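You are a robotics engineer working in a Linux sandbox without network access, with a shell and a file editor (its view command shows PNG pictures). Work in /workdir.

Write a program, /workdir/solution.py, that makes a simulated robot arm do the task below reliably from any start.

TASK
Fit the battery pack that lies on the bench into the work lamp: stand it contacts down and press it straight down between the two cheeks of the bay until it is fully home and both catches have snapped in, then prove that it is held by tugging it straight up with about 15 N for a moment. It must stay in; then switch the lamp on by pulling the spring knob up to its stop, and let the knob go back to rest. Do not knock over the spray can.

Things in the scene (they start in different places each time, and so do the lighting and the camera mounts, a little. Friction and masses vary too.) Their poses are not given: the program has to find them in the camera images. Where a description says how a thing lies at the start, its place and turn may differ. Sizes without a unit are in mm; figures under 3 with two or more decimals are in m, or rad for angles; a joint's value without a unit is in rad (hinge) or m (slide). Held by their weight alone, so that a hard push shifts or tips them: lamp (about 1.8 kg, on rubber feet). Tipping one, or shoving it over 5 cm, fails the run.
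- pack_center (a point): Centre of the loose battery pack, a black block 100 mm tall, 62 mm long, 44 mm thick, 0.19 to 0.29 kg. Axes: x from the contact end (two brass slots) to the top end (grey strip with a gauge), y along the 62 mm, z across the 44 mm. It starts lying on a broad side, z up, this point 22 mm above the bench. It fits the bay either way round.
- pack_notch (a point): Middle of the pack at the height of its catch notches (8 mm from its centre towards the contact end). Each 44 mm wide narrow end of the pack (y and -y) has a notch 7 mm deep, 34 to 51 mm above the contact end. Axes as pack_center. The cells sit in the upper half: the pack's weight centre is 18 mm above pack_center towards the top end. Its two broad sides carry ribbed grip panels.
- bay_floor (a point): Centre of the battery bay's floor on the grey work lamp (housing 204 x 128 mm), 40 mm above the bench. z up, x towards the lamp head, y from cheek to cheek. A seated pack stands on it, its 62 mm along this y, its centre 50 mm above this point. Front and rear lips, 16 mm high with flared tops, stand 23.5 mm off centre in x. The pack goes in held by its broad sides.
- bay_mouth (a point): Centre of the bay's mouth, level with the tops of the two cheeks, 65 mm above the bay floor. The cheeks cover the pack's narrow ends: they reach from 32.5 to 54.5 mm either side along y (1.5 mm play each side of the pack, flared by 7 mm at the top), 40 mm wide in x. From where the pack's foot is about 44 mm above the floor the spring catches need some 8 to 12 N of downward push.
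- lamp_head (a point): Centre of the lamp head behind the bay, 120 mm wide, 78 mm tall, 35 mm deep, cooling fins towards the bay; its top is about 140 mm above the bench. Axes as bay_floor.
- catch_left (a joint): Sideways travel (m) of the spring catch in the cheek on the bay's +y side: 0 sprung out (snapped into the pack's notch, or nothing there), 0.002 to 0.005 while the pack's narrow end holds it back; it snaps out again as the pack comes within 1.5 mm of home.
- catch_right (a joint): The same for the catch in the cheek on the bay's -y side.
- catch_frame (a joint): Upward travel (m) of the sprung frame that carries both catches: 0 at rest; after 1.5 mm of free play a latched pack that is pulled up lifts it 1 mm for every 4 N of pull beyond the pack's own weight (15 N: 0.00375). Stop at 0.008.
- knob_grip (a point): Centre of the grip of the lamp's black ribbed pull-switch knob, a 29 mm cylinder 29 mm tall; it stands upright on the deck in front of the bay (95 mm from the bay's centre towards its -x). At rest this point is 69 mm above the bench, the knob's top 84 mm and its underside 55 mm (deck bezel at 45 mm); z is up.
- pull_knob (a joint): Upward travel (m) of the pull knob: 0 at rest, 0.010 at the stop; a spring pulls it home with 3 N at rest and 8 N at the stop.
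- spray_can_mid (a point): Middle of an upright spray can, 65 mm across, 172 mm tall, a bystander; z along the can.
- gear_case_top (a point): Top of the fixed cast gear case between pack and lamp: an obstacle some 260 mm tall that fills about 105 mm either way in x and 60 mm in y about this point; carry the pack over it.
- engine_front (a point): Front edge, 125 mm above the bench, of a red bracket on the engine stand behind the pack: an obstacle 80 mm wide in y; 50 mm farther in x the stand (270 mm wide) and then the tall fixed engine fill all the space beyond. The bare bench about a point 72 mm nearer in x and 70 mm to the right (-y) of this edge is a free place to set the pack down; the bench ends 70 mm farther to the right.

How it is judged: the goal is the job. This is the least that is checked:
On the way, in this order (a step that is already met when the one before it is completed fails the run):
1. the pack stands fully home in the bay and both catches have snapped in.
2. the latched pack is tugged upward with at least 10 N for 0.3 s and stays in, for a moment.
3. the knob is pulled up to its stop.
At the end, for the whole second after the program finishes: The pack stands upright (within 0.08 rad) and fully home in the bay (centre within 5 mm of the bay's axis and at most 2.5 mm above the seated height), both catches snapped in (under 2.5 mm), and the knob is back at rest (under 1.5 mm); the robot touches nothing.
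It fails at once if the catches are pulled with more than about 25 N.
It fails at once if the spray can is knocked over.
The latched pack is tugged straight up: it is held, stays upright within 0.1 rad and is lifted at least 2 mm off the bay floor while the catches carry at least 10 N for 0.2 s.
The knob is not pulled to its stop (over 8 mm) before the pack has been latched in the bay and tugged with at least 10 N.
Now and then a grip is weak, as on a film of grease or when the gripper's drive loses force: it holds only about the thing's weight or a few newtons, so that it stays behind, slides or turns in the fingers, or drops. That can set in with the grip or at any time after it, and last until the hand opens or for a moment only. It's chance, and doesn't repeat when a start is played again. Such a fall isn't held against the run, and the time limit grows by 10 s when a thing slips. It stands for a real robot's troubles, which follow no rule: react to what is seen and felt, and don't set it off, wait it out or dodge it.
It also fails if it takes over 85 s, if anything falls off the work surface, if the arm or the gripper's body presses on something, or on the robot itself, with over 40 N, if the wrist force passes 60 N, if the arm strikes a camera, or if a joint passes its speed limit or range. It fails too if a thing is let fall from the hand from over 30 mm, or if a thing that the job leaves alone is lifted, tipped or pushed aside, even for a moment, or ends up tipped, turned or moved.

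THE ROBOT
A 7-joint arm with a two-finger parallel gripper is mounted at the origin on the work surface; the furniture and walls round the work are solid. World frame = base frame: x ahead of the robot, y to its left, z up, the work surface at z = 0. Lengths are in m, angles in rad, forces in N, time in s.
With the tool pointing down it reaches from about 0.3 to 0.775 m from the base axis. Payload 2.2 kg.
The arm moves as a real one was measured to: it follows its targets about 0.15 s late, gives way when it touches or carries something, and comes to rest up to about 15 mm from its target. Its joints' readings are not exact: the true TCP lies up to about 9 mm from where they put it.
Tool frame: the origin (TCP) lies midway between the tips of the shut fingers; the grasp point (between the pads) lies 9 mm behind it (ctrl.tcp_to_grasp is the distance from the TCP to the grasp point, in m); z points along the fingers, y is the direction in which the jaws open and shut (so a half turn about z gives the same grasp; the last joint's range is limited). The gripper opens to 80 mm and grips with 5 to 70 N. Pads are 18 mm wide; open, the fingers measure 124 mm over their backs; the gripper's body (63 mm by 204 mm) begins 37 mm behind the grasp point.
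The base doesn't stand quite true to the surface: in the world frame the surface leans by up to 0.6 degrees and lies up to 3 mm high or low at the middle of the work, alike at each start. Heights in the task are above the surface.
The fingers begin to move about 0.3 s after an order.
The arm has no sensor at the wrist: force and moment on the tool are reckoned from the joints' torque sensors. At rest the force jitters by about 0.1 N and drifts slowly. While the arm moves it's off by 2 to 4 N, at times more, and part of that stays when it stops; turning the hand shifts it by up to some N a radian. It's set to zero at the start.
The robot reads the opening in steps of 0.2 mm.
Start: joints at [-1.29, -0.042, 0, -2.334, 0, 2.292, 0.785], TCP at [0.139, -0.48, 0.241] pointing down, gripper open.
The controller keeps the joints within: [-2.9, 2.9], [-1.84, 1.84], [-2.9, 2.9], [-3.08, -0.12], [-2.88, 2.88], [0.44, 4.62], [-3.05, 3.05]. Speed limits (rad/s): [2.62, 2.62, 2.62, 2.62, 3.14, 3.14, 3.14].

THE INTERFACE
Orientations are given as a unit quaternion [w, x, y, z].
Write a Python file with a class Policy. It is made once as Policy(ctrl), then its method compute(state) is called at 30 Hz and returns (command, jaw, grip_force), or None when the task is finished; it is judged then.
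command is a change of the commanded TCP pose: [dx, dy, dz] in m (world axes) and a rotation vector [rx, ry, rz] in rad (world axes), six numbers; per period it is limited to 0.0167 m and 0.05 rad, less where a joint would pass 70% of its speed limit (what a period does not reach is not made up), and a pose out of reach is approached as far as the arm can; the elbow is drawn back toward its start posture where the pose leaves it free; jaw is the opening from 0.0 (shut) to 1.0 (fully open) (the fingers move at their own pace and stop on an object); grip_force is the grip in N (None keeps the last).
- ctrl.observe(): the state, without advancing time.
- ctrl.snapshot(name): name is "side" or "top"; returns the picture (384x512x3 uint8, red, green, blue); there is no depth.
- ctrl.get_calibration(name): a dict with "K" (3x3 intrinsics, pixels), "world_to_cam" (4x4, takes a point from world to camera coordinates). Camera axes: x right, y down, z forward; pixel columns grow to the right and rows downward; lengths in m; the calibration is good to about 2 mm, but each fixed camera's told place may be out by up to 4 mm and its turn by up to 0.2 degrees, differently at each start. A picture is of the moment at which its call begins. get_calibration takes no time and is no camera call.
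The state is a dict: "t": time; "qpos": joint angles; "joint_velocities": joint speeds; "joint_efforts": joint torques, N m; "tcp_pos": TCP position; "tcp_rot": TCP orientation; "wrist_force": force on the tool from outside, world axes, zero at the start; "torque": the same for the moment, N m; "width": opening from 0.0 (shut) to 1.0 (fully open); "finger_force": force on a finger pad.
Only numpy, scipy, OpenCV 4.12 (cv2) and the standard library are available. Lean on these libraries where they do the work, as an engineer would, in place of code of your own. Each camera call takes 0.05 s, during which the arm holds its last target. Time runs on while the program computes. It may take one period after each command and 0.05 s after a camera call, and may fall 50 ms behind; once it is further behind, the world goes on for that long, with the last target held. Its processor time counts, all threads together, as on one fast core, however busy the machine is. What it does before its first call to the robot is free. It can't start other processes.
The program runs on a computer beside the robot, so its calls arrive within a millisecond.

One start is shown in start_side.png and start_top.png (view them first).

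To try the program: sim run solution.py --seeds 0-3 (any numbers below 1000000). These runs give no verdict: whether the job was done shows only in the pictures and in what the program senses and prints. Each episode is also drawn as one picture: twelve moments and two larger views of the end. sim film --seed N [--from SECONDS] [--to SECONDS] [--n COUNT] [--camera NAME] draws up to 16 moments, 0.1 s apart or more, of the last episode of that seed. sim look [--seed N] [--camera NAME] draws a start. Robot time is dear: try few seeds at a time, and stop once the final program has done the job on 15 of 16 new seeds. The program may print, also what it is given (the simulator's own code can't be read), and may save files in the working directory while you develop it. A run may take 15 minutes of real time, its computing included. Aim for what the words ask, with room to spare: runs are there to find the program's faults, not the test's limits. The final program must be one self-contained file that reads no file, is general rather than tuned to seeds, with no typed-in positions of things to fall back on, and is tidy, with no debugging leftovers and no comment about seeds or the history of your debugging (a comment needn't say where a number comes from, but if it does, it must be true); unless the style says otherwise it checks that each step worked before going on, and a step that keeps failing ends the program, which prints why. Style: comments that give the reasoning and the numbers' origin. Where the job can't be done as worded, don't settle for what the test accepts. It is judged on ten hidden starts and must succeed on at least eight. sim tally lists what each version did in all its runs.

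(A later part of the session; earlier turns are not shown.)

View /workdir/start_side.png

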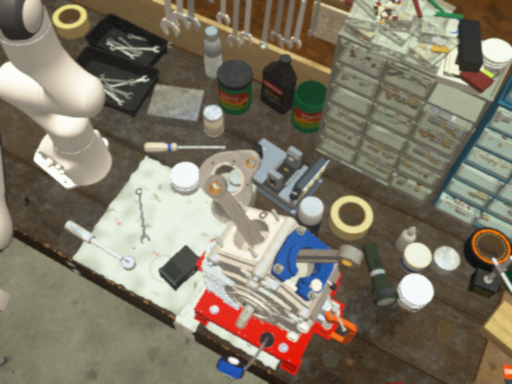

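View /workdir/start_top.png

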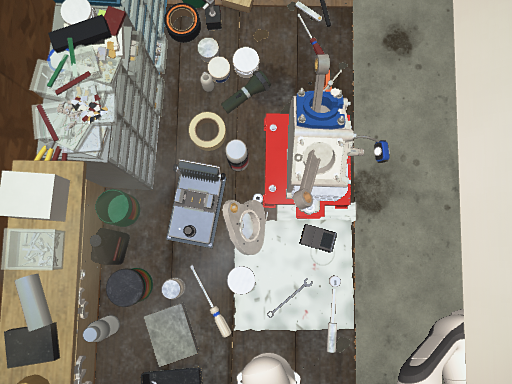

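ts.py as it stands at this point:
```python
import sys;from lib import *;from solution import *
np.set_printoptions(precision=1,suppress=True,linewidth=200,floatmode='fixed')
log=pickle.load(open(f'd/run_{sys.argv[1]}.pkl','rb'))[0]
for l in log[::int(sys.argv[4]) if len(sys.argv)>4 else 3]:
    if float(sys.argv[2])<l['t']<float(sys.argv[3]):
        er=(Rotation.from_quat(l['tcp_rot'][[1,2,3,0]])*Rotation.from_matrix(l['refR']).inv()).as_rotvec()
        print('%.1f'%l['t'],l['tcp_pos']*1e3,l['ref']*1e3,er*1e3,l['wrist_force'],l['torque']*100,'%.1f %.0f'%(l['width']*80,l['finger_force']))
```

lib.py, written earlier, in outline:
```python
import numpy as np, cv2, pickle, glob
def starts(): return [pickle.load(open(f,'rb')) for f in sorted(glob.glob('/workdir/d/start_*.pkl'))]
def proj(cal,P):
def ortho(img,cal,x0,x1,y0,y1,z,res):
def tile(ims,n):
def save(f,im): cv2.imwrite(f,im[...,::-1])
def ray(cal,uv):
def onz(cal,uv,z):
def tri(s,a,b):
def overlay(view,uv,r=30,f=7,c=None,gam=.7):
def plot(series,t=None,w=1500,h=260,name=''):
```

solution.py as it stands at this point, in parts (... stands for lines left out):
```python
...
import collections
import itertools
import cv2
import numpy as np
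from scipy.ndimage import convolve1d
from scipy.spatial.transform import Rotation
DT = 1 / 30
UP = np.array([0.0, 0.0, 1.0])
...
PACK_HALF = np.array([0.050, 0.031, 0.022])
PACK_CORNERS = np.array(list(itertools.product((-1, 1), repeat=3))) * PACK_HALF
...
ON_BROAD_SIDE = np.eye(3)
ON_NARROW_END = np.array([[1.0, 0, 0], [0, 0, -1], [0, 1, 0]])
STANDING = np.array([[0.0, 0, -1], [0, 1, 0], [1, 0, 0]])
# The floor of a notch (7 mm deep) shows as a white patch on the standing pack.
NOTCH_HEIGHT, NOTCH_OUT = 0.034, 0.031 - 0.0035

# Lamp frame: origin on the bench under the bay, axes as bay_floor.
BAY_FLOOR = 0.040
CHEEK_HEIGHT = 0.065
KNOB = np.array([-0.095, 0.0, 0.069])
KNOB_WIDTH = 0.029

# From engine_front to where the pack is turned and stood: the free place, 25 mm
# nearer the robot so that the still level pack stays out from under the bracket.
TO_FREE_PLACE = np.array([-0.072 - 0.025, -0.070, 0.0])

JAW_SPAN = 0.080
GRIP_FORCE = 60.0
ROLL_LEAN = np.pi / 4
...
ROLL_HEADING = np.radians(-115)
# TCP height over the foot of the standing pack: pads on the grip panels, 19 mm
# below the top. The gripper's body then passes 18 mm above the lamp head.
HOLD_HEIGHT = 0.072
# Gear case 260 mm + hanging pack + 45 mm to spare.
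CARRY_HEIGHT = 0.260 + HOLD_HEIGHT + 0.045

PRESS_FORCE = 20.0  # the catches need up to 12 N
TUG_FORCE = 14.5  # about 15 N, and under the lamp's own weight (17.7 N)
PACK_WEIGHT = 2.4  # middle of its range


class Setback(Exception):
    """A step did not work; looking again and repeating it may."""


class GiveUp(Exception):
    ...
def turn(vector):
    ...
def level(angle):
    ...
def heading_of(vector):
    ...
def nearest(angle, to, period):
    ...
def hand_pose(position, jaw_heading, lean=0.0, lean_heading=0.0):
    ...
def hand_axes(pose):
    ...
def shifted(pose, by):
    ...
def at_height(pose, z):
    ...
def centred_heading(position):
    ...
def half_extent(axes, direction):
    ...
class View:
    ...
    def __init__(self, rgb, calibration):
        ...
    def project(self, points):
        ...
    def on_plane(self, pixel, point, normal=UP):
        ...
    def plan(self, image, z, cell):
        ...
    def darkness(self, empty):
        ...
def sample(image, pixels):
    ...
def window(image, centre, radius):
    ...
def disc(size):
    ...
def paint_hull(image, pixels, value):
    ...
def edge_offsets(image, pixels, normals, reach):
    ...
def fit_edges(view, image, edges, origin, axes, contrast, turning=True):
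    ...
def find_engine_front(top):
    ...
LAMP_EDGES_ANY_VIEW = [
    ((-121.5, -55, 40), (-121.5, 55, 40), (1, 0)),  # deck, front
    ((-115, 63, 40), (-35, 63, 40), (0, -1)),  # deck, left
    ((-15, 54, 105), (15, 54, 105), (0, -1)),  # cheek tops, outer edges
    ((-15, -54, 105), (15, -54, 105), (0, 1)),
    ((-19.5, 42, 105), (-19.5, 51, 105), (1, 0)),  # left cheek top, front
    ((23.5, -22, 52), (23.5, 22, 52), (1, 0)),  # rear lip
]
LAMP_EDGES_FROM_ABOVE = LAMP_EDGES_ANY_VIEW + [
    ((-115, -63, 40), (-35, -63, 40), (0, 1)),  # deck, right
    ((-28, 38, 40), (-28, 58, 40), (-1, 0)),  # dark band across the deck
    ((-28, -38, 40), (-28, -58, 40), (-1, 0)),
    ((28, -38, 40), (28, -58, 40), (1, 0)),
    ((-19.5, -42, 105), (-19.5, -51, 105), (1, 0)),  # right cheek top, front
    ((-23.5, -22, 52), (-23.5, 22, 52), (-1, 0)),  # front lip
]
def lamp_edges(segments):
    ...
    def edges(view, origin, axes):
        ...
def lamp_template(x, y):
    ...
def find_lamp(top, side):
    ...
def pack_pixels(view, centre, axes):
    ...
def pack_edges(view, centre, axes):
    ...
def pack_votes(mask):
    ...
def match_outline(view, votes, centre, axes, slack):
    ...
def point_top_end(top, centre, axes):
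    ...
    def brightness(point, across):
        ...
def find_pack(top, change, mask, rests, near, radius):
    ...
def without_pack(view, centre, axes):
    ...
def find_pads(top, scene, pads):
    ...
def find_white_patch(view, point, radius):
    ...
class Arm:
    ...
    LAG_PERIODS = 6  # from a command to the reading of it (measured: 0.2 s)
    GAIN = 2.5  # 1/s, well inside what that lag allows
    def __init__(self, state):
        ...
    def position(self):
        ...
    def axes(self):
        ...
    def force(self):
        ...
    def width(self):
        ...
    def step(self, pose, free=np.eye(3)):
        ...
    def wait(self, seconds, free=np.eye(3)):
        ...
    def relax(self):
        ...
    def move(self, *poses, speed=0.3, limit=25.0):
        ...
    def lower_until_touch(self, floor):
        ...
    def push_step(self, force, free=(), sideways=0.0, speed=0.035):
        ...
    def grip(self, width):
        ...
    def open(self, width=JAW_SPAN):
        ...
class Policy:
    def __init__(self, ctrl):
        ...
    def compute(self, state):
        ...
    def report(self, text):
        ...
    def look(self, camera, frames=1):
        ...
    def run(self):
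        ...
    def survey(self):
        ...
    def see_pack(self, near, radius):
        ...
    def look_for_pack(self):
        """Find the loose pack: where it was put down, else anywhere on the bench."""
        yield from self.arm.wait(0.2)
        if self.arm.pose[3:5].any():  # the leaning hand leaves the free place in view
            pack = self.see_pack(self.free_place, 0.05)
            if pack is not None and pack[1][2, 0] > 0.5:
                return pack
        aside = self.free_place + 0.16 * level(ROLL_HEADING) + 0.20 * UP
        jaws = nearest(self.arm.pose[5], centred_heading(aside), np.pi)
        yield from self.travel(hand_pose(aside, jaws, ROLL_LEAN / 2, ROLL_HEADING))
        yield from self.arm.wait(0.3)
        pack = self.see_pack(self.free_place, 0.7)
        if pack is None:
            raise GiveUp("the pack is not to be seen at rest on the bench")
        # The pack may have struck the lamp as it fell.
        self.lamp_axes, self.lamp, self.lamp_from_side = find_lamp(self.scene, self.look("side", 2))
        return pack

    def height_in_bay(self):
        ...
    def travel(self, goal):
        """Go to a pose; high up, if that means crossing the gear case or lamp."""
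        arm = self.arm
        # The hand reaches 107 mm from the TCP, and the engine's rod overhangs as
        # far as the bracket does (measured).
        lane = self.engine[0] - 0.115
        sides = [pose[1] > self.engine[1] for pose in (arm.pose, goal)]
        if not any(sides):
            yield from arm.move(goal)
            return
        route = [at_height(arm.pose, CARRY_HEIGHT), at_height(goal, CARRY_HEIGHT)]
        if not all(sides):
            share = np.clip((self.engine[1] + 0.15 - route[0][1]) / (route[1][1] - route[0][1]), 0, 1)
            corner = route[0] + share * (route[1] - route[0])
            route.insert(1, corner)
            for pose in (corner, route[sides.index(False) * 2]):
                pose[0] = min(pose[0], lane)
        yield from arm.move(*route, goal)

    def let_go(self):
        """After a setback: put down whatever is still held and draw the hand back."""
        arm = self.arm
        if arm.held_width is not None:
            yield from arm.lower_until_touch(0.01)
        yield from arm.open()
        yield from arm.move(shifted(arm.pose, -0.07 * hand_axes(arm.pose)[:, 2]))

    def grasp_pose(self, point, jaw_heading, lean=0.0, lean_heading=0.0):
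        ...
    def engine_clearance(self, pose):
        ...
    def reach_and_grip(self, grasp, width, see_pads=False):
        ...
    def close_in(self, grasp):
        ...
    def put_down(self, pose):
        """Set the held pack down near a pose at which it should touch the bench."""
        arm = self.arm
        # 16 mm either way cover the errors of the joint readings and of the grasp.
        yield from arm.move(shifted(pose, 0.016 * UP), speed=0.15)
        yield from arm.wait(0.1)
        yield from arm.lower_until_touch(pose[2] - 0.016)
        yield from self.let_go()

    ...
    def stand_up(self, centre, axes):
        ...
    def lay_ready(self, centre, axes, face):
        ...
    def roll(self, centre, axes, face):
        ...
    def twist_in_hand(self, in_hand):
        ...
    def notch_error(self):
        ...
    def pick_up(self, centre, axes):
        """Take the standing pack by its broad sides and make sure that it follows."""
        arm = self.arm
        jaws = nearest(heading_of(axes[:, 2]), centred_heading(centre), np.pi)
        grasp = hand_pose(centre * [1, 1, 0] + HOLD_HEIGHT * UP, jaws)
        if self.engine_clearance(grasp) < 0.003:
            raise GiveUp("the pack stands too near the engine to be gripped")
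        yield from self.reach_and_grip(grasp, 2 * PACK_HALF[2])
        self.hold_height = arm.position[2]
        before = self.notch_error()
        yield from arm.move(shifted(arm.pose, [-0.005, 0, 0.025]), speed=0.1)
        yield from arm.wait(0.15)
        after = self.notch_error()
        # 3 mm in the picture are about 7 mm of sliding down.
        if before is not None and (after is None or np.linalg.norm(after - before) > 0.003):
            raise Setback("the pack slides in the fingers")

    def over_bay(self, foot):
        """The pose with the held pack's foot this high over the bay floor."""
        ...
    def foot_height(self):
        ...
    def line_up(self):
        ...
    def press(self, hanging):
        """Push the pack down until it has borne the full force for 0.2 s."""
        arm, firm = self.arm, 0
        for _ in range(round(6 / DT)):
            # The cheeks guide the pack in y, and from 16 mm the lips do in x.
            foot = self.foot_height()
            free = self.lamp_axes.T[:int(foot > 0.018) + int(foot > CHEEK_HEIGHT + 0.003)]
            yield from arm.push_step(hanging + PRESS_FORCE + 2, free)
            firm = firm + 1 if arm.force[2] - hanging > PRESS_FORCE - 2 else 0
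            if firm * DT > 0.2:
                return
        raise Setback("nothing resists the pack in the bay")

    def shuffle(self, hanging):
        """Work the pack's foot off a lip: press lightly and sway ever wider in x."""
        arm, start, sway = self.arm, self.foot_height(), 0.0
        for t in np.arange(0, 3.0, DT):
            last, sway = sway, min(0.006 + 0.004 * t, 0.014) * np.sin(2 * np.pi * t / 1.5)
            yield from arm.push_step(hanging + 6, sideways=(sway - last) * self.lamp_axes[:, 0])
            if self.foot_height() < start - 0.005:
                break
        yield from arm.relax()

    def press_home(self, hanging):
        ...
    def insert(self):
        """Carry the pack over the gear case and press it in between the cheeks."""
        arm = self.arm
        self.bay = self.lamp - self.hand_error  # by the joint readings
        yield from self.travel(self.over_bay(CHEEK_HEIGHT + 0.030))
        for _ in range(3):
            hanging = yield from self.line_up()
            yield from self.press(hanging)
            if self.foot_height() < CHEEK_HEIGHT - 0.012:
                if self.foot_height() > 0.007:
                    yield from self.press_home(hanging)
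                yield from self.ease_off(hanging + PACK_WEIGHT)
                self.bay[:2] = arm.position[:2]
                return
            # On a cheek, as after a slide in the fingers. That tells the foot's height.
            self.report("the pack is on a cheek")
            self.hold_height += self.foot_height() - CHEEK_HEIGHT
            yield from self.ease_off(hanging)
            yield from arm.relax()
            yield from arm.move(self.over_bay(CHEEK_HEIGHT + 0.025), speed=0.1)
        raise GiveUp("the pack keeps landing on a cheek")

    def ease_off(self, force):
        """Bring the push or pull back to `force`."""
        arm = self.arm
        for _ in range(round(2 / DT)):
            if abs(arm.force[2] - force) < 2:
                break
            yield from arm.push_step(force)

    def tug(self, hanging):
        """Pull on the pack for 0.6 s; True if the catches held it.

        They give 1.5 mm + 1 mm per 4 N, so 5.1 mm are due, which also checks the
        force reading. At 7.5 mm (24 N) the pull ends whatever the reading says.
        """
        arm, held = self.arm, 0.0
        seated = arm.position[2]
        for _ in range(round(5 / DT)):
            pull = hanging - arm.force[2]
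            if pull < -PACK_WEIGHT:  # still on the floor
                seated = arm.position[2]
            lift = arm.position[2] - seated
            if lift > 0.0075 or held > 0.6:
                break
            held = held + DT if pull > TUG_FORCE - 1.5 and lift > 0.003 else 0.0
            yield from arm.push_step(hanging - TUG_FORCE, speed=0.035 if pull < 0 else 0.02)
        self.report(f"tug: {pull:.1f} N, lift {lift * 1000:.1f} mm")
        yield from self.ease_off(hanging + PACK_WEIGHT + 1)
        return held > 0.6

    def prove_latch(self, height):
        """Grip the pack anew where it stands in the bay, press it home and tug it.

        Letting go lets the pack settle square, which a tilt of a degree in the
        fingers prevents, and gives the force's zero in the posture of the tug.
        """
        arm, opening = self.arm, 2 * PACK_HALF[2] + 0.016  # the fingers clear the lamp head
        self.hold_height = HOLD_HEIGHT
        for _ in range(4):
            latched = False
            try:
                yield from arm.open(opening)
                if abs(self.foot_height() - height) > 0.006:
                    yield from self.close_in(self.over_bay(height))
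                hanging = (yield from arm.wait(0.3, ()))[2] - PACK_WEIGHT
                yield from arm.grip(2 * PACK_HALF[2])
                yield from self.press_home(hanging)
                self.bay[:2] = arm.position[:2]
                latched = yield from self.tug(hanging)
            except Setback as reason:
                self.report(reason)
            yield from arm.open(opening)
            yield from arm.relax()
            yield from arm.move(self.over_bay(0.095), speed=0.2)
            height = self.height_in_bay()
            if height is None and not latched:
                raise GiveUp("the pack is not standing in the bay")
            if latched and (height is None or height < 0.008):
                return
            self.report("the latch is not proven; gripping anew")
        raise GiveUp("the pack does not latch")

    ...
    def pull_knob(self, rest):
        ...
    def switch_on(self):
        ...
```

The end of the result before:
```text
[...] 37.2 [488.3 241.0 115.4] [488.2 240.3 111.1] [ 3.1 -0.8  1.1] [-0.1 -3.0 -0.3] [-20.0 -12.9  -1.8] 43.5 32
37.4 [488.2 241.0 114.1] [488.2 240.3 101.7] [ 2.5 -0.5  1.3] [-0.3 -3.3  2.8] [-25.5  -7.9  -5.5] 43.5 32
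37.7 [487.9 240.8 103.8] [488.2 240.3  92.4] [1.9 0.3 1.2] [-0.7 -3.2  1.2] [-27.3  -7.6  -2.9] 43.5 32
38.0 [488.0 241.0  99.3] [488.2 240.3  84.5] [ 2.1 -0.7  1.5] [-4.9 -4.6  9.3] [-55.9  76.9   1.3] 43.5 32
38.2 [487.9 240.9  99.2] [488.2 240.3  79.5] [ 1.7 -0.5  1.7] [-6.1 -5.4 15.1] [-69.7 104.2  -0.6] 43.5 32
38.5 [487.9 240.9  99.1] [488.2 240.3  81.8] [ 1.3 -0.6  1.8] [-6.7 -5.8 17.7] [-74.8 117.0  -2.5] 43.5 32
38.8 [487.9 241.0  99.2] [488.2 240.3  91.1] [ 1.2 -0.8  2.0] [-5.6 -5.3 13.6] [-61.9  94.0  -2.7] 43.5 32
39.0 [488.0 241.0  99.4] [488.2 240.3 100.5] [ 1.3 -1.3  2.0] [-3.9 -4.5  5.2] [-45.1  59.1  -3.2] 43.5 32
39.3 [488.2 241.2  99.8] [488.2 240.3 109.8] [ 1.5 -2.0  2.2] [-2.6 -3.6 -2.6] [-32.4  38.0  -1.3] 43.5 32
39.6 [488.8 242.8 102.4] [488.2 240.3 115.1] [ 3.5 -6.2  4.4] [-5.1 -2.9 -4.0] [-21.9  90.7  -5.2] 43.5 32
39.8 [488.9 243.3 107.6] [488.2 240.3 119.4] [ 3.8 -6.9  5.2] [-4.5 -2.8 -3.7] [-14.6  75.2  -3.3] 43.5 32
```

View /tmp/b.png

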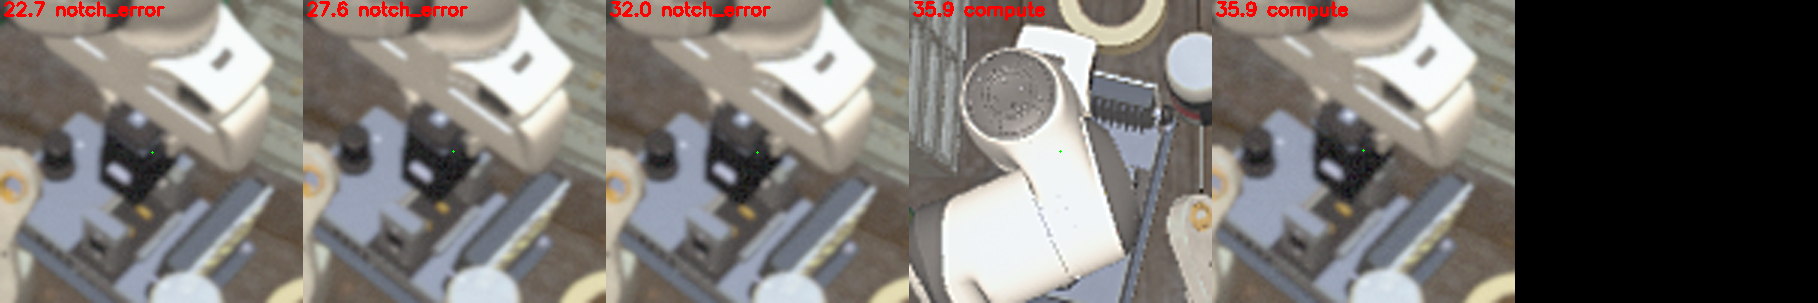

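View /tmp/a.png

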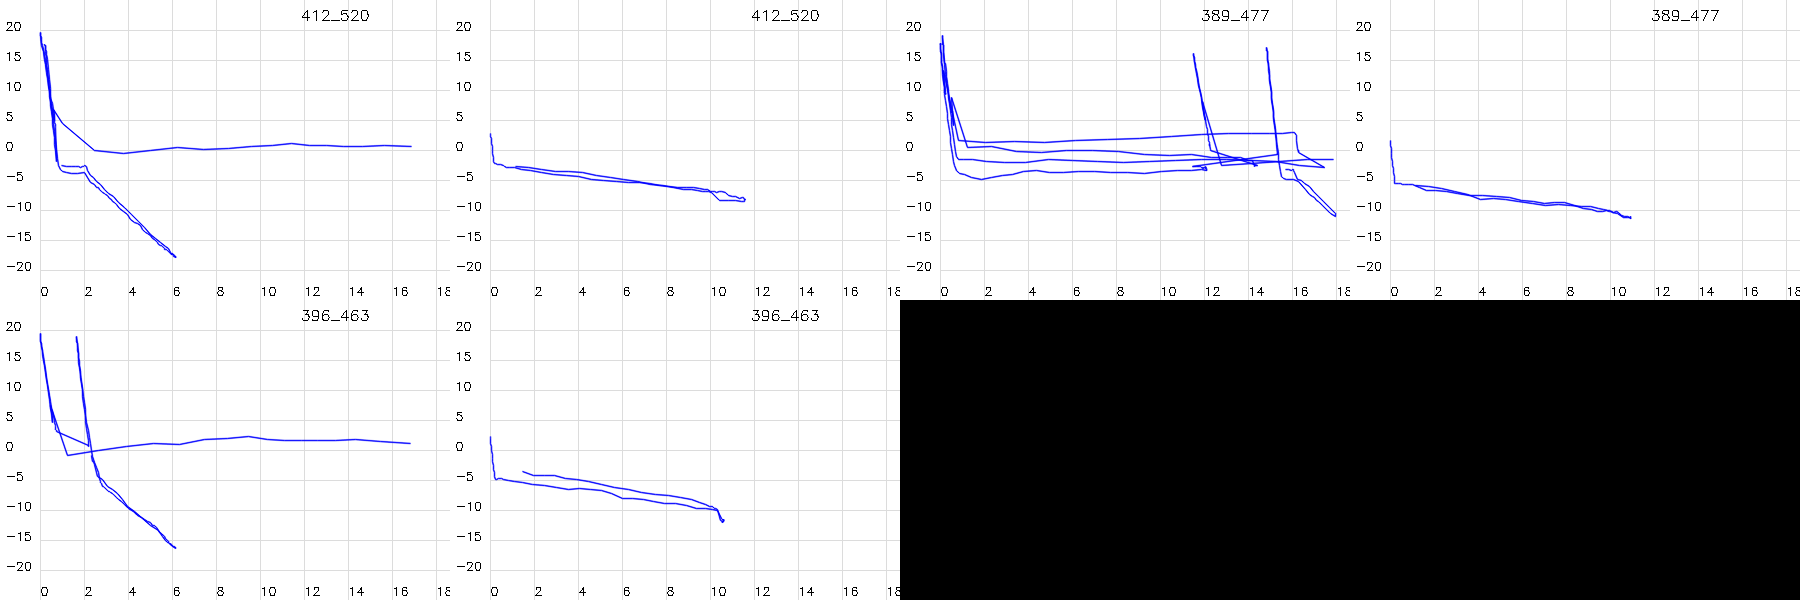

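```bash
cd /workdir; python3 ts.py 396_463 23.5 35 5 | cut -c1-150; cat > t6.py <<'E'
from lib import *;from solution import *
O=[]
for id in ('412_520','389_477','396_463','387_542'):
    log,pics,_=pickle.load(open(f'd/run_{id}.pkl','rb'))
    for o in [p for p in pics if p['tag']=='notch_error'][1:3]+[p for p in pics if p['tag'] in('height_in_bay','compute') and p['cam']=='side'][:1]:
        v=View(o['rgb'],o['cal']);p=o['st']['tcp_pos'].copy()
        if o['tag']=='height_in_bay': p[2]=.13
        O.append(overlay(v,v.project(p[None]-[0.008,0,.02]),27,7,gam=.55))
save('/tmp/a.png',tile([O[3*j+i] for i in range(3) for j in range(4)],4))
E
python3 t6.py
```

View /tmp/a.png

```text
23.5 [472.8 275.5 194.6] [475.6 277.8 195.5] [-2.3 -5.9  0.1] [ 7.2  2.5 -1.4] [  29.7 -111.4   44.5] 43.3 60
23.7 [473.5 275.9 194.7] [475.6 277.8 194.3] [-2.3 -7.8  0.3] [ 6.4  2.1 -1.7] [ 28.2 -98.0  38.5] 43.3 60
23.8 [474.7 276.6 195.5] [475.6 277.8 188.5] [ -2.0 -10.4   0.5] [ 6.4  2.0 -1.1] [ 26.4 -98.4  36.4] 43.3 60
24.0 [474.4 276.4 190.5] [475.6 277.8 182.7] [-5.0 -4.8  0.5] [ 5.6  2.8 -1.2] [ 37.6 -87.5  35.5] 43.3 60
24.2 [475.1 276.8 183.3] [475.6 277.8 176.8] [-5.8 -1.4  0.2] [ 5.9  1.8 -1.1] [ 21.0 -93.5  35.4] 43.3 60
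24.3 [475.9 277.3 177.3] [475.6 277.8 171.0] [-5.4 -0.7  0.1] [ 5.9  2.6 -2.1] [ 38.5 -92.5  35.1] 43.3 60
24.5 [476.5 277.8 171.9] [475.6 277.8 165.2] [-4.9 -0.5  0.1] [ 6.3  3.1 -2.7] [ 48.4 -95.3  39.6] 43.3 60
24.7 [476.9 278.3 166.3] [475.6 277.8 159.3] [-3.7  0.5 -1.2] [ 7.3  3.5 -1.8] [  50.4 -112.9   44.8] 43.3 60
24.8 [477.2 278.9 160.5] [475.6 277.8 153.5] [-2.4  1.5 -2.4] [ 7.2  2.8 -2.5] [  42.3 -108.3   43.7] 43.3 60
25.0 [477.4 279.4 154.8] [475.6 277.8 147.7] [-1.9  2.6 -2.9] [5.2 1.1 0.0] [ -7.9 -73.3  39.0] 43.3 60
25.2 [477.7 279.1 152.9] [475.6 277.8 141.8] [-2.1  2.4 -4.0] [6.2 1.6 3.0] [  9.0 -76.2  46.6] 43.3 60
25.3 [477.9 279.6 151.0] [475.6 277.8 136.0] [-0.0 -2.3 -3.3] [5.5 0.2 6.2] [-17.7 -66.6  41.9] 43.3 60
25.5 [477.8 279.3 148.1] [475.6 277.8 130.4] [ 0.7 -4.4 -3.5] [ 6.1 -0.1  5.8] [ -9.3 -83.6  41.6] 43.3 60
25.7 [476.1 279.1 138.7] [475.6 277.8 124.9] [ 0.5 -1.9 -2.8] [ 8.4  2.5 -0.0] [  30.5 -130.8   50.4] 43.3 60
25.8 [474.9 280.2 127.2] [475.6 277.8 119.0] [-0.0  2.1 -1.1] [8.3 2.2 1.1] [  19.9 -126.3   50.8] 43.3 60
26.0 [475.1 280.2 122.2] [475.6 277.8 113.2] [ 0.3  2.4 -1.8] [7.5 3.5 1.6] [  39.6 -111.4   49.3] 43.3 60
26.2 [475.2 280.3 117.8] [475.6 277.8 107.4] [ 0.4  1.7 -1.8] [8.6 3.3 1.7] [  36.2 -128.4   56.0] 43.3 60
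26.3 [475.2 280.1 111.6] [475.6 277.8 101.5] [ 0.1  2.1 -2.0] [ 7.1  0.0 -0.9] [ -46.3 -101.7   56.0] 43.3 60
26.5 [475.4 280.6 110.9] [475.6 277.8  95.7] [ 0.8 -0.2 -1.7] [5.5 2.5 6.9] [ -1.4 -61.4  38.8] 43.3 60
26.7 [475.4 280.9 110.6] [475.6 277.8  90.9] [ 0.4 -1.1 -0.9] [ 4.1  2.1 12.9] [-30.7 -26.0  36.3] 43.3 60
26.8 [475.3 281.0 110.4] [475.6 277.8  88.6] [ 0.2 -2.2 -0.3] [ 2.9  1.8 17.2] [-41.0  -1.3  30.2] 43.3 60
27.0 [475.3 281.1 110.4] [475.6 277.8  88.9] [-0.2 -2.7  0.0] [ 2.4  1.8 18.7] [-45.2   7.8  29.1] 43.3 60
27.2 [475.3 281.1 110.4] [475.6 277.8  94.7] [-0.2 -2.8 -0.5] [ 2.5  1.8 19.3] [-45.9   6.9  32.8] 43.3 60
27.3 [475.4 281.0 110.5] [475.6 277.8 100.5] [ 0.3 -2.8 -1.6] [ 3.2  1.9 15.5] [-40.5  -4.6  37.0] 43.3 60
27.5 [475.5 280.9 110.7] [475.6 277.8 106.0] [ 1.0 -2.9 -3.2] [ 4.5  2.5 10.1] [-18.8 -38.7  38.6] 43.3 60
27.7 [475.7 280.8 111.0] [475.6 277.8 109.2] [ 1.6 -2.9 -4.9] [5.6 2.8 5.7] [  0.3 -68.4  39.8] 43.3 60
27.8 [475.8 280.8 111.1] [475.6 277.8 110.9] [ 1.8 -3.1 -5.5] [5.8 2.5 3.5] [  3.0 -70.2  43.8] 43.3 60
28.0 [475.8 280.8 111.1] [475.6 277.8 111.4] [ 1.7 -3.3 -5.5] [5.8 2.4 2.4] [  3.5 -69.5  44.3] 43.3 60
28.2 [475.8 280.8 111.1] [475.6 277.8 111.4] [ 1.5 -3.4 -5.4] [5.6 2.4 2.2] [  4.5 -67.2  42.3] 43.3 60
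28.3 [475.8 281.5 111.4] [475.6 277.8 111.4] [ 2.7 -3.5 -5.2] [7.3 3.5 0.3] [  53.8 -111.1   44.6] 49.6 0
28.5 [476.3 282.4 112.0] [475.6 277.8 111.4] [ 4.2 -4.5 -3.5] [7.4 2.7 0.5] [  39.4 -114.0   46.0] 59.4 0
28.7 [476.5 282.1 112.1] [475.6 277.8 111.4] [ 4.0 -4.8 -1.9] [7.2 2.6 0.6] [  36.6 -110.5   42.5] 59.9 0
28.8 [476.6 282.3 112.2] [475.6 277.8 111.4] [ 3.8 -5.3 -0.7] [7.1 2.6 0.6] [  39.2 -107.3   43.3] 59.9 0
29.0 [476.8 282.4 112.3] [475.6 277.8 111.4] [ 3.7 -5.9 -0.1] [7.0 2.9 0.6] [  43.4 -105.1   41.1] 59.9 0
29.2 [477.0 282.5 112.5] [475.6 277.8 111.4] [ 3.6 -6.4  0.2] [7.1 3.2 0.5] [  47.2 -106.3   42.3] 50.9 0
29.3 [476.8 282.9 112.6] [475.6 277.8 111.4] [ 4.1 -6.4  0.2] [6.2 2.9 0.6] [ 45.5 -85.2  42.6] 43.3 60
29.5 [476.8 283.0 112.6] [475.6 277.8 107.9] [ 4.0 -6.5  0.2] [6.0 2.8 0.7] [ 44.1 -82.9  42.2] 43.3 60
29.7 [476.8 283.0 112.5] [475.6 277.8 102.0] [ 3.7 -6.4  0.2] [5.4 2.5 3.5] [ 36.4 -70.8  42.1] 43.3 60
29.8 [476.7 283.0 112.3] [475.6 277.8  96.2] [ 3.4 -6.2  0.2] [4.4 1.9 9.0] [ 24.0 -53.0  40.8] 43.3 60
30.0 [476.6 283.0 112.2] [475.6 277.8  92.2] [ 3.1 -6.1  0.2] [ 3.5  1.3 14.0] [  7.5 -31.5  41.5] 43.3 60
30.2 [476.6 283.0 112.1] [475.6 277.8  90.1] [ 3.0 -6.0  0.1] [ 2.9  1.1 17.1] [  1.8 -20.5  44.5] 43.3 60
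30.3 [476.6 283.0 112.0] [475.6 277.8  90.3] [ 2.9 -5.9 -0.1] [ 2.6  1.0 18.6] [ -1.3 -15.7  43.8] 43.3 60
30.5 [476.6 283.0 112.1] [475.6 277.8  96.1] [ 2.8 -5.7 -0.1] [ 3.0  1.3 16.2] [  5.9 -23.4  45.6] 43.3 60
30.7 [476.8 282.9 112.3] [475.6 277.8 102.0] [ 1.7 -3.3 -0.1] [ 4.6  2.7 10.2] [ 40.6 -58.5  45.1] 43.3 60
30.8 [477.1 282.9 112.5] [475.6 277.8 107.8] [ 0.0  0.3 -0.1] [5.6 3.5 4.6] [ 61.8 -84.8  44.2] 43.3 60
31.0 [477.4 283.0 112.8] [475.6 277.8 113.6] [-1.5  3.1  0.1] [ 6.4  3.8 -1.1] [  73.8 -105.0   44.7] 43.3 60
31.2 [477.2 282.9 113.1] [475.6 277.8 117.0] [-3.6  6.5  0.0] [ 6.9  3.8 -5.2] [  79.2 -112.1   42.3] 43.3 60
31.3 [477.3 282.8 113.3] [475.6 277.8 120.3] [-4.3  7.8 -0.4] [ 6.8  3.6 -6.3] [  73.5 -108.2   42.5] 43.3 60
31.5 [477.4 282.9 113.6] [475.6 277.8 123.6] [-4.7  8.5 -0.6] [ 5.9  3.0 -7.0] [ 61.2 -92.5  40.4] 43.3 60
31.7 [477.6 283.1 113.9] [475.6 277.8 127.0] [-4.7  8.5 -0.3] [ 5.5  2.6 -8.2] [ 57.7 -84.8  40.9] 43.3 60
31.8 [477.7 283.1 114.8] [475.6 277.8 130.1] [-4.6  8.1  0.4] [  5.3   2.3 -10.8] [ 60.7 -85.4  41.5] 43.3 60
32.0 [477.8 283.1 115.5] [475.6 277.8 132.3] [-4.4  8.0  0.4] [  5.0   2.0 -12.5] [ 56.3 -84.1  42.6] 43.3 60
32.2 [477.8 283.2 115.9] [475.6 277.8 133.8] [-4.3  7.8  0.3] [  4.3   1.5 -14.0] [ 48.3 -71.7  38.0] 43.3 60
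32.3 [477.9 283.2 116.1] [475.6 277.8 134.5] [-4.2  7.5  0.3] [  3.9   1.6 -15.2] [ 50.9 -62.6  37.7] 43.3 60
32.5 [477.9 283.2 116.3] [475.6 277.8 134.9] [-4.2  7.3  0.3] [  3.5   1.4 -15.7] [ 47.6 -54.8  37.4] 43.3 60
32.7 [477.9 283.2 116.3] [475.6 277.8 135.2] [-4.2  7.2  0.2] [  3.3   1.4 -15.9] [ 46.5 -49.3  37.2] 43.3 60
32.8 [477.9 283.2 116.5] [475.6 277.8 135.3] [-4.1  7.0  0.1] [  3.5   1.7 -16.2] [ 52.2 -58.4  36.2] 43.3 60
33.0 [477.8 283.2 116.5] [475.6 277.8 130.6] [-4.2  7.0  0.1] [  4.0   1.8 -16.3] [ 55.9 -70.6  34.7] 43.3 60
33.2 [477.5 283.0 116.2] [475.6 277.8 124.8] [-4.6  7.6  0.1] [  6.4   3.3 -15.6] [  88.4 -131.8   35.7] 43.3 60
33.3 [477.3 282.8 115.7] [475.6 277.8 119.0] [-3.9  6.4  0.4] [  7.5   4.1 -13.4] [ 100.4 -152.1   36.7] 43.5 60
33.5 [476.3 282.4 114.1] [475.6 277.8 113.4] [-2.3  4.3  0.3] [ 6.8  3.7 -8.2] [  81.8 -118.9   39.1] 43.3 60
33.7 [476.0 282.2 113.0] [475.6 277.8 109.6] [-0.4  1.1  0.3] [ 6.6  2.6 -4.5] [  52.4 -100.7   39.8] 43.3 60
33.8 [476.2 282.2 112.7] [475.6 277.8 108.3] [ 1.0 -1.4  0.2] [ 5.7  2.0 -0.2] [ 39.7 -80.0  40.9] 43.3 60
34.0 [476.2 282.3 112.6] [475.6 277.8 108.3] [ 1.5 -2.2  0.2] [5.6 1.9 0.2] [ 36.9 -78.8  40.2] 43.3 60
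34.2 [476.2 282.3 112.6] [475.6 277.8 108.3] [ 1.5 -2.3  0.3] [ 6.3  2.7 -1.5] [ 49.9 -90.6  39.8] 44.5 1
34.3 [476.2 282.3 112.1] [476.2 282.3 112.1] [ 1.4 -2.3  0.3] [ 6.6  2.5 -1.2] [ 45.9 -98.0  41.0] 57.9 0
34.5 [476.2 283.4 112.4] [476.2 282.3 114.0] [ 2.0 -3.4  2.1] [ 6.5  2.0 -1.3] [ 40.9 -94.2  38.8] 59.9 0
34.7 [476.3 286.9 113.9] [476.3 282.4 131.9] [ 4.3 -6.6  6.8] [ 6.6  2.2 -1.3] [ 40.1 -98.1  40.9] 59.9 0
34.8 [482.1 288.4 123.9] [476.4 282.6 162.7] [ 12.8 -23.1   4.3] [ 6.8  2.0 -3.8] [ 43.6 -99.4  39.7] 59.9 0
```

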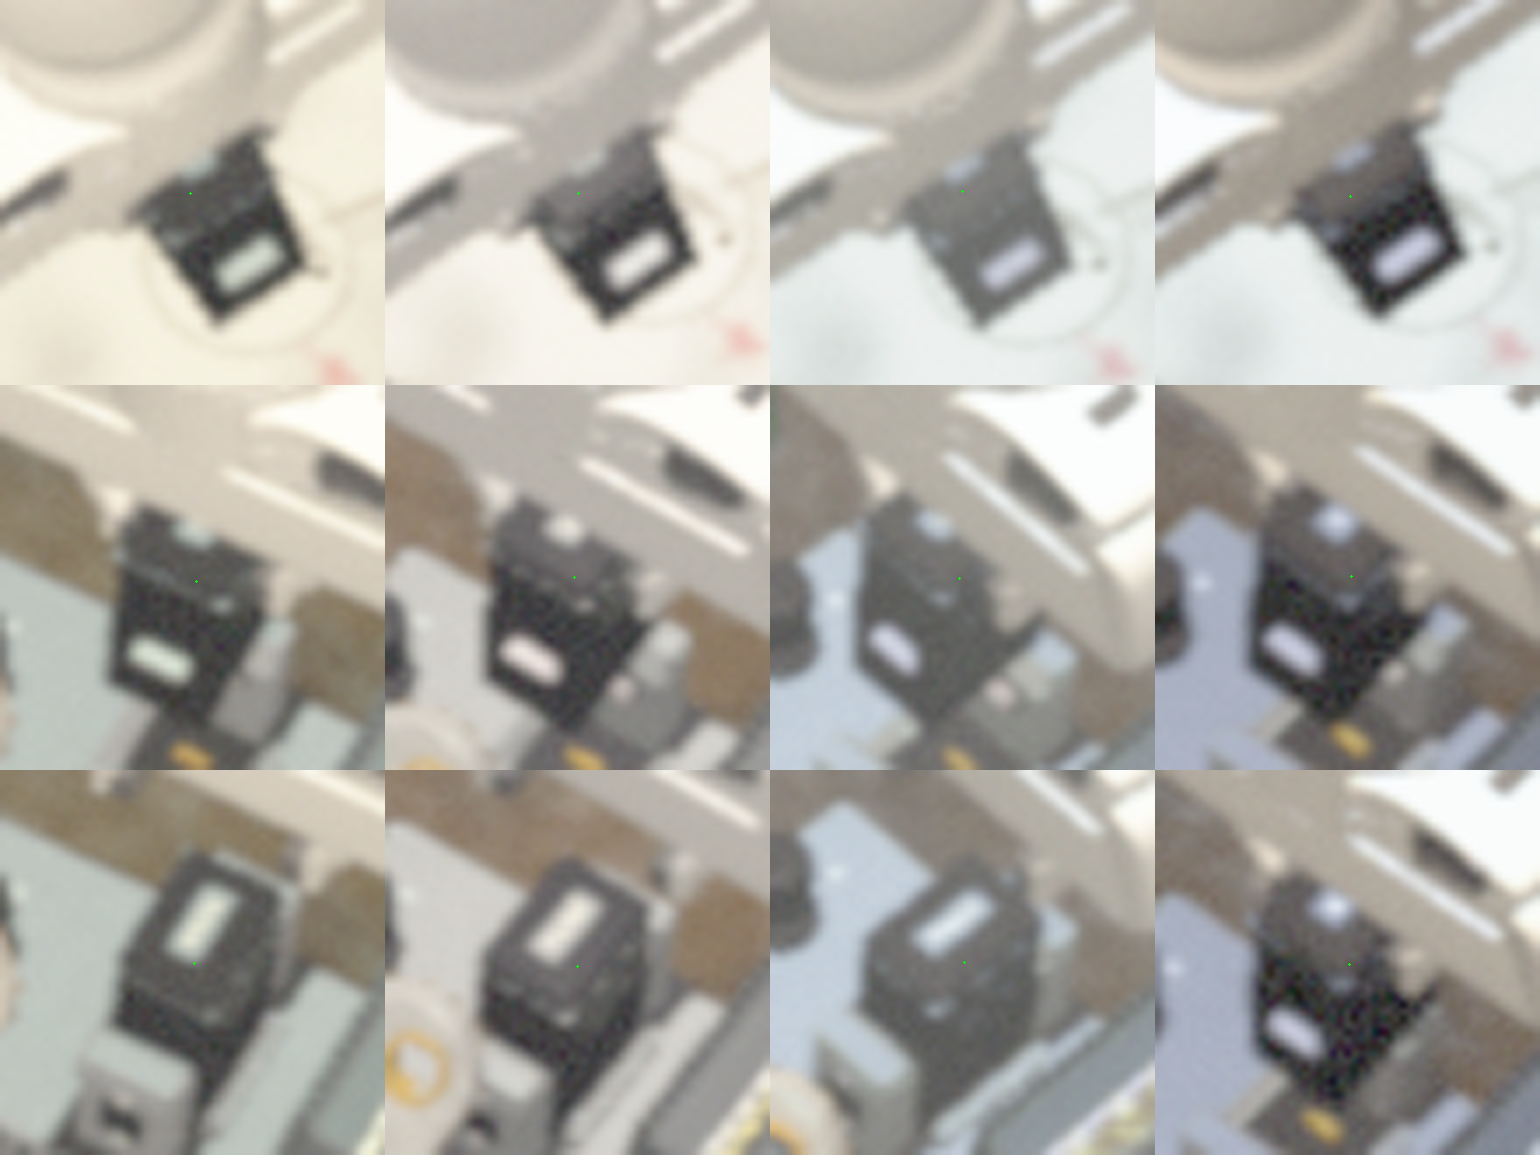

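```bash
cd /workdir; cat > e2.py <<'E'
exec(open('ed.py').read())
between("TUG_FORCE =","\nPACK_WEIGHT","""# A 15 N tug lifts the latched pack 1.5 mm + 15 N at 4 N/mm.
TUG_FORCE, TUG_LIFT = 15.0, 0.00525""")
between("        sides = [pose[1]","    def let_go",'''        # Up to 50 mm left of the bracket's middle the pack can go straight.
        beyond = [pose[1] > self.engine[1] + 0.05 for pose in (arm.pose, goal)]
        route = [at_height(pose, CARRY_HEIGHT) for pose in (arm.pose, goal)]
        if not any(beyond):
            route = []
        elif not all(beyond):
            # Climb over the middle of the cloth, away from the bench's edge, and
            # keep to the lane until the rod is passed.
            near, far = route[beyond.index(False)], route[beyond.index(True)]
            near[:2] = lane, self.engine[1] + 0.02
            corner = near + min(0.13 / (far[1] - near[1]), 1) * (far - near)
            corner[0] = min(corner[0], lane)
            route.insert(1, corner)
        yield from arm.move(*route, goal)

''')
rep("        jaws = nearest(self.arm.pose[5], centred_heading(aside), np.pi)\n","        jaws = np.clip(self.arm.pose[5], ROLL_HEADING - np.pi / 2, ROLL_HEADING)\n")
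rep('''        yield from arm.lower_until_touch(pose[2] - 0.016)
''','''        yield from arm.lower_until_touch(pose[2] - 0.016)
        yield from arm.open()
''')
rep('"""After a setback: put down whatever is still held and draw the hand back."""','"""Put down whatever is still held and draw the hand back along the fingers."""')
rep('''            raise Setback("the pack slides in the fingers")
''','''            raise Setback("the pack slides in the fingers")
        if arm.state["finger_force"] < 0.75 * GRIP_FORCE:
            raise Setback("the grip has gone weak")
''')
rep('''            # The cheeks guide the pack in y, and from 16 mm the lips do in x.
''','''            # Below their flares the cheeks guide the pack in y and the lips in x.
''')
rep("int(foot > CHEEK_HEIGHT + 0.003)","int(foot > FLARE_FOOT)")
rep("CHEEK_HEIGHT = 0.065\n","CHEEK_HEIGHT = 0.065\nFLARE_FOOT = 0.052  # where the cheeks' flare ends (measured); the pack can hang up here\n")
between("    def shuffle","    def ease_off",'''    def shuffle(self, hanging, axis):
        """Work the pack's foot off a ledge: press lightly and sway ever wider along `axis`.

        The sway starts the way the flare has pushed the pack. Returns whether it sank.
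        """
        arm, start, sway = self.arm, self.foot_height(), 0.0
        self.report(f"the pack stops {start * 1000:.0f} mm short; swaying it")
        way = np.copysign(1, (arm.position - arm.pose[:3]) @ axis)
        for t in np.arange(0, 3.0, DT):
            # About the first 4 mm are taken up by the joints' friction.
            last, sway = sway, way * min(0.007 + 0.004 * t, 0.014) * np.sin(2 * np.pi * t / 1.5)
            yield from arm.push_step(hanging + 6, sideways=(sway - last) * axis)
            if self.foot_height() < start - 0.005:
                yield from arm.relax()
                return True
        return False

    def press_home(self, hanging):
        """Press the pack past flares, catches and lips; False if it stays on a cheek."""
        yield from self.press(hanging)
        for ledge, axis in ((FLARE_FOOT - 0.005, 1), (0.007, 0)):  # a lip stops it 13 mm short (measured)
            if self.foot_height() > ledge:
                if not (yield from self.shuffle(hanging, self.lamp_axes[:, axis])):
                    break
                yield from self.press(hanging)
        return self.foot_height() < FLARE_FOOT - 0.005

    def insert(self):
        """Carry the pack over the gear case and press it in between the cheeks."""
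        arm = self.arm
        self.bay = self.lamp - self.hand_error  # by the joint readings
        yield from self.travel(self.over_bay(CHEEK_HEIGHT + 0.030))
        for _ in range(3):
            hanging = yield from self.line_up()
            entered = yield from self.press_home(hanging)
            yield from self.ease_off(hanging + PACK_WEIGHT)
            if entered:
                self.bay[:2] = arm.position[:2]
                return
            # Only a long slide in the fingers spoils the aim so much. The cheek's
            # top now tells where the foot is.
            self.report("the pack stays on a cheek; lining up again")
            self.hold_height += self.foot_height() - CHEEK_HEIGHT
            yield from arm.relax()
            yield from arm.move(self.over_bay(CHEEK_HEIGHT + 0.025), speed=0.1)
        raise GiveUp("the pack keeps landing on a cheek")

''')
between("    def ease_off","    def prove_latch",'''    def ease_off(self, force):
        """Bring the push or pull back to `force`, within the 8 mm that the catches give."""
        arm, start = self.arm, self.arm.position[2]
        for _ in range(round(2 / DT)):
            if abs(arm.force[2] - force) < 2 or abs(arm.position[2] - start) > 0.008:
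                break
            yield from arm.push_step(force)

    def tug(self, hanging):
        """Pull on the pack for 0.6 s; True if the catches held it.

        On turning from push to pull the force reading can overstate by 3 N
        (measured), so within that margin the catches' own spring is the gauge.
        At 7.5 mm, 24 N by the spring, the pull ends whatever the reading says.
        """
        arm, held = self.arm, 0.0
        seated = arm.position[2]
        for _ in range(round(5 / DT)):
            pull = hanging - arm.force[2]
            if pull < -5:  # still pressed on the floor
                seated = arm.position[2]
            lift = arm.position[2] - seated
            if lift > 0.0075 or held > 0.6:
                break
            aim = np.clip(pull + 4000 * (TUG_LIFT - lift), TUG_FORCE - 1, TUG_FORCE + 3)
            held = held + DT if pull > aim - 2 and lift > 0.003 else 0.0
            yield from arm.push_step(hanging - aim, speed=0.035 if pull < 0 else 0.02)
        self.report(f"tug: {pull:.1f} N, lift {lift * 1000:.1f} mm")
        yield from self.ease_off(hanging + PACK_WEIGHT + 1)
        return held > 0.6

''')
rep('''                yield from self.press_home(hanging)
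                self.bay[:2] = arm.position[:2]
                latched = yield from self.tug(hanging)
''','''                if (yield from self.press_home(hanging)):
                    self.bay[:2] = arm.position[:2]
                    latched = yield from self.tug(hanging)
''')
open('solution.py','w').write(s)
E
python3 e2.py
cat > fault_tail.py <<'E'
_Q=Policy
class Policy(_Q):
    # development only: imitates slips so that the recovery paths get exercised
    t0=None
    def fault(s,st,r):
        a=s.arm;kind=FAULTS.get(getattr(s,'id',''));cmd,jaw,f=r;p=a.position;w=a.held_width or 0
        first=abs(w-.062)<.002;second=abs(w-.044)<.002
        if s.t0 is None:
            go={'midturn':first and p[2]>.1 and a.pose[5]>-2.0,'lift':first and p[2]>.06,'soft':first,'softturn':first and p[2]>.1,
                'climb':second and p[2]>.22,'top':second and p[1]>-.07,'gear':second and p[1]>.1,'descent':second and p[1]>.15 and p[2]<.3,'hover':second and p[1]>.15 and p[2]<.2}.get(kind)
            if go: s.t0=st['t'];s.on=True;print('  FAULT',kind,round(st['t'],1))
        if s.t0 is not None and s.on:
            if kind.startswith('soft'):
                s.on=first;return cmd,(.0615/.08 if kind=='soft' and first else jaw),5
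            s.on=st['t']-s.t0<.5;return cmd,(w+.008)/.08 if w else jaw,f
        return r
E
(cat solution.py dbg_tail.py; echo "FAULTS={'430_472':'midturn','412_520':'softturn','400_505':'climb','389_477':'hover'}"; cat fault_tail.py) > flt.py; time sim run flt.py --seeds 0-3
```

```text
seed 0: ran (67.28 s, 0.33 s of it while the program computed)
  peaks (forces smoothed over 0.04 s; joint_speed as a share of its limit): {'wrist_N': 18.54, 'joint_speed': 0.71}
  printed:
    id 430_472 pack [ 430. -145.   22.] -116 lamp [472.4 279.1   0. ] -18
      FAULT midturn 7.4
      7.9 s  the fingers lost their hold
      9.2 see (array([ 355.8, -137.6,   22. ]), [[0.92, -0.4, 0.0], [0.4, 0.92, 0.0], [0.0, 0.0, 1.0]])
      10.5 see (array([ 355.8, -137.6,   22. ]), [[0.92, -0.4, 0.0], [0.4, 0.92, 0.0], [0.0, 0.0, 1.0]])
      touch at 1.5
      22.6 see (array([ 373.9, -169.1,   22. ]), [[-0.42, 0.91, 0.0], [-0.91, -0.42, 0.0], [-0.0, -0.0, 1.0]])
      twist 5 hand_error [ 0.1  3.2 -0. ]
      touch at -1.7
      33.7 see (array([ 377.3, -167.6,   50. ]), [[0.0, -0.9, -0.44], [0.0, 0.44, -0.9], [1.0, 0.0, 0.0]])
      38.8 notch [-7.   7.3  0. ] hold 70.5
      39.7 notch [-8.1  7.6  0. ] hold 70.5
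      43.6 notch [-11.4   6.    0. ] hold 70.5
      48.1 pressed foot -0.1 vs aim [-0.9  2.9]
      51.4 pressed foot 1.8 vs aim [0.4 2.7]
     54.1 s  tug: 17.0 N, lift 5.3 mm
      height in bay 1.3
     63.1 s  knob: 9.5 N, lift 10.6 mm
     65.9 s  done
seed 1: ran (45.56 s, 0.21 s of it while the program computed)
  peaks (forces smoothed over 0.04 s; joint_speed as a share of its limit): {'wrist_N': 21.15, 'joint_speed': 0.71}
  printed:
    id 412_520 pack [ 413. -130.   22.] -120 lamp [520.3 235.8   0. ] -1
      FAULT softturn 6.3
      twist 5 hand_error [-6.1  7.1  0. ]
      touch at -3.3
      12.0 see (array([ 366.6, -159.5,   50. ]), [[0.0, -0.91, -0.42], [0.0, 0.42, -0.91], [1.0, 0.0, 0.0]])
      17.1 notch [-3.9  2.5  0. ] hold 70.4
      18.0 notch [-5.1  3.1  0. ] hold 70.4
      22.0 notch [-7.5  1.5  0. ] hold 70.4
      26.5 pressed foot 0.4 vs aim [-1.   1.9]
      29.7 pressed foot -1.0 vs aim [-0.5  0.8]
     32.3 s  tug: 13.9 N, lift 5.2 mm
      height in bay 2.9
     41.4 s  knob: 8.7 N, lift 11.6 mm
     44.1 s  done
seed 2: ran (24.48 s, 0.22 s of it while the program computed)
  peaks (forces smoothed over 0.04 s; joint_speed as a share of its limit): {'wrist_N': 9.76, 'joint_speed': 0.71}
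  printed:
    id 400_505 pack [ 400. -151.   22.] -136 lamp [505.4 215.    0. ] -18
      twist 5 hand_error [-2.5  2.7 -0. ]
      touch at -5.2
      12.1 see (array([ 376.5, -169. ,   50. ]), [[0.0, -0.91, -0.42], [0.0, 0.42, -0.91], [1.0, 0.0, 0.0]])
      17.1 notch [-2.6  9.1 -0. ] hold 70.5
      18.1 notch [-3.5  9.8 -0. ] hold 70.5
      FAULT climb 19.0
     19.4 s  the fingers lost their hold
      22.8 see (array([456.2, -35.5,  22. ]), [[-0.1, -1.0, 0.0], [1.0, -0.1, 0.0], [0.0, 0.0, 1.0]])
    Stopped at 22.8 s: the pack lies too near the engine to be gripped.
seed 3: ran (48.39 s, 0.23 s of it while the program computed)
  peaks (forces smoothed over 0.04 s; joint_speed as a share of its limit): {'wrist_N': 18.85, 'joint_speed': 0.71}
  printed:
    id 389_477 pack [ 389. -179.   22.] -146 lamp [477.9 236.4   0. ] -8
      twist 0 hand_error [-4.8 -0.7  0. ]
      touch at -4.4
      12.2 see (array([ 371.4, -178.4,   50. ]), [[0.0, -0.91, -0.42], [0.0, 0.42, -0.91], [1.0, 0.0, 0.0]])
      17.2 notch [-5.4  3.6  0. ] hold 70.5
      18.1 notch [ 3.8 -2.6 -0. ] hold 70.5
     18.1 s  the pack slides in the fingers
      touch at 33.4
      22.9 see (array([ 371.2, -179.3,   50. ]), [[0.0, -0.92, -0.4], [0.0, 0.4, -0.92], [1.0, 0.0, 0.0]])
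      27.4 notch [-5.2  3.2  0. ] hold 71.1
      28.3 notch [-6.1  4.6 -0. ] hold 71.1
      32.2 notch [-6.9 -1.5 -0. ] hold 71.1
      FAULT hover 33.0
     33.5 s  the fingers lost their hold
      height in bay 10.5
      39.8 pressed foot 8.9 vs aim [-0.1  0.3]
     39.8 s  the pack stops 9 mm short; swaying it
     43.5 s  tug: 0.2 N, lift 7.9 mm
      height in bay None
    Stopped at 46.8 s: the pack is not standing in the bay.
seed 0 drawn, picture: /workdir/pics/film_32_0.png
seed 1 drawn, picture: /workdir/pics/film_32_1.png
seed 2 drawn, picture: /workdir/pics/film_32_2.png
seed 3 drawn, picture: /workdir/pics/film_32_3.png
4 run

real	2m21.216s
user	0m0.047s
sys	0m0.008s
```

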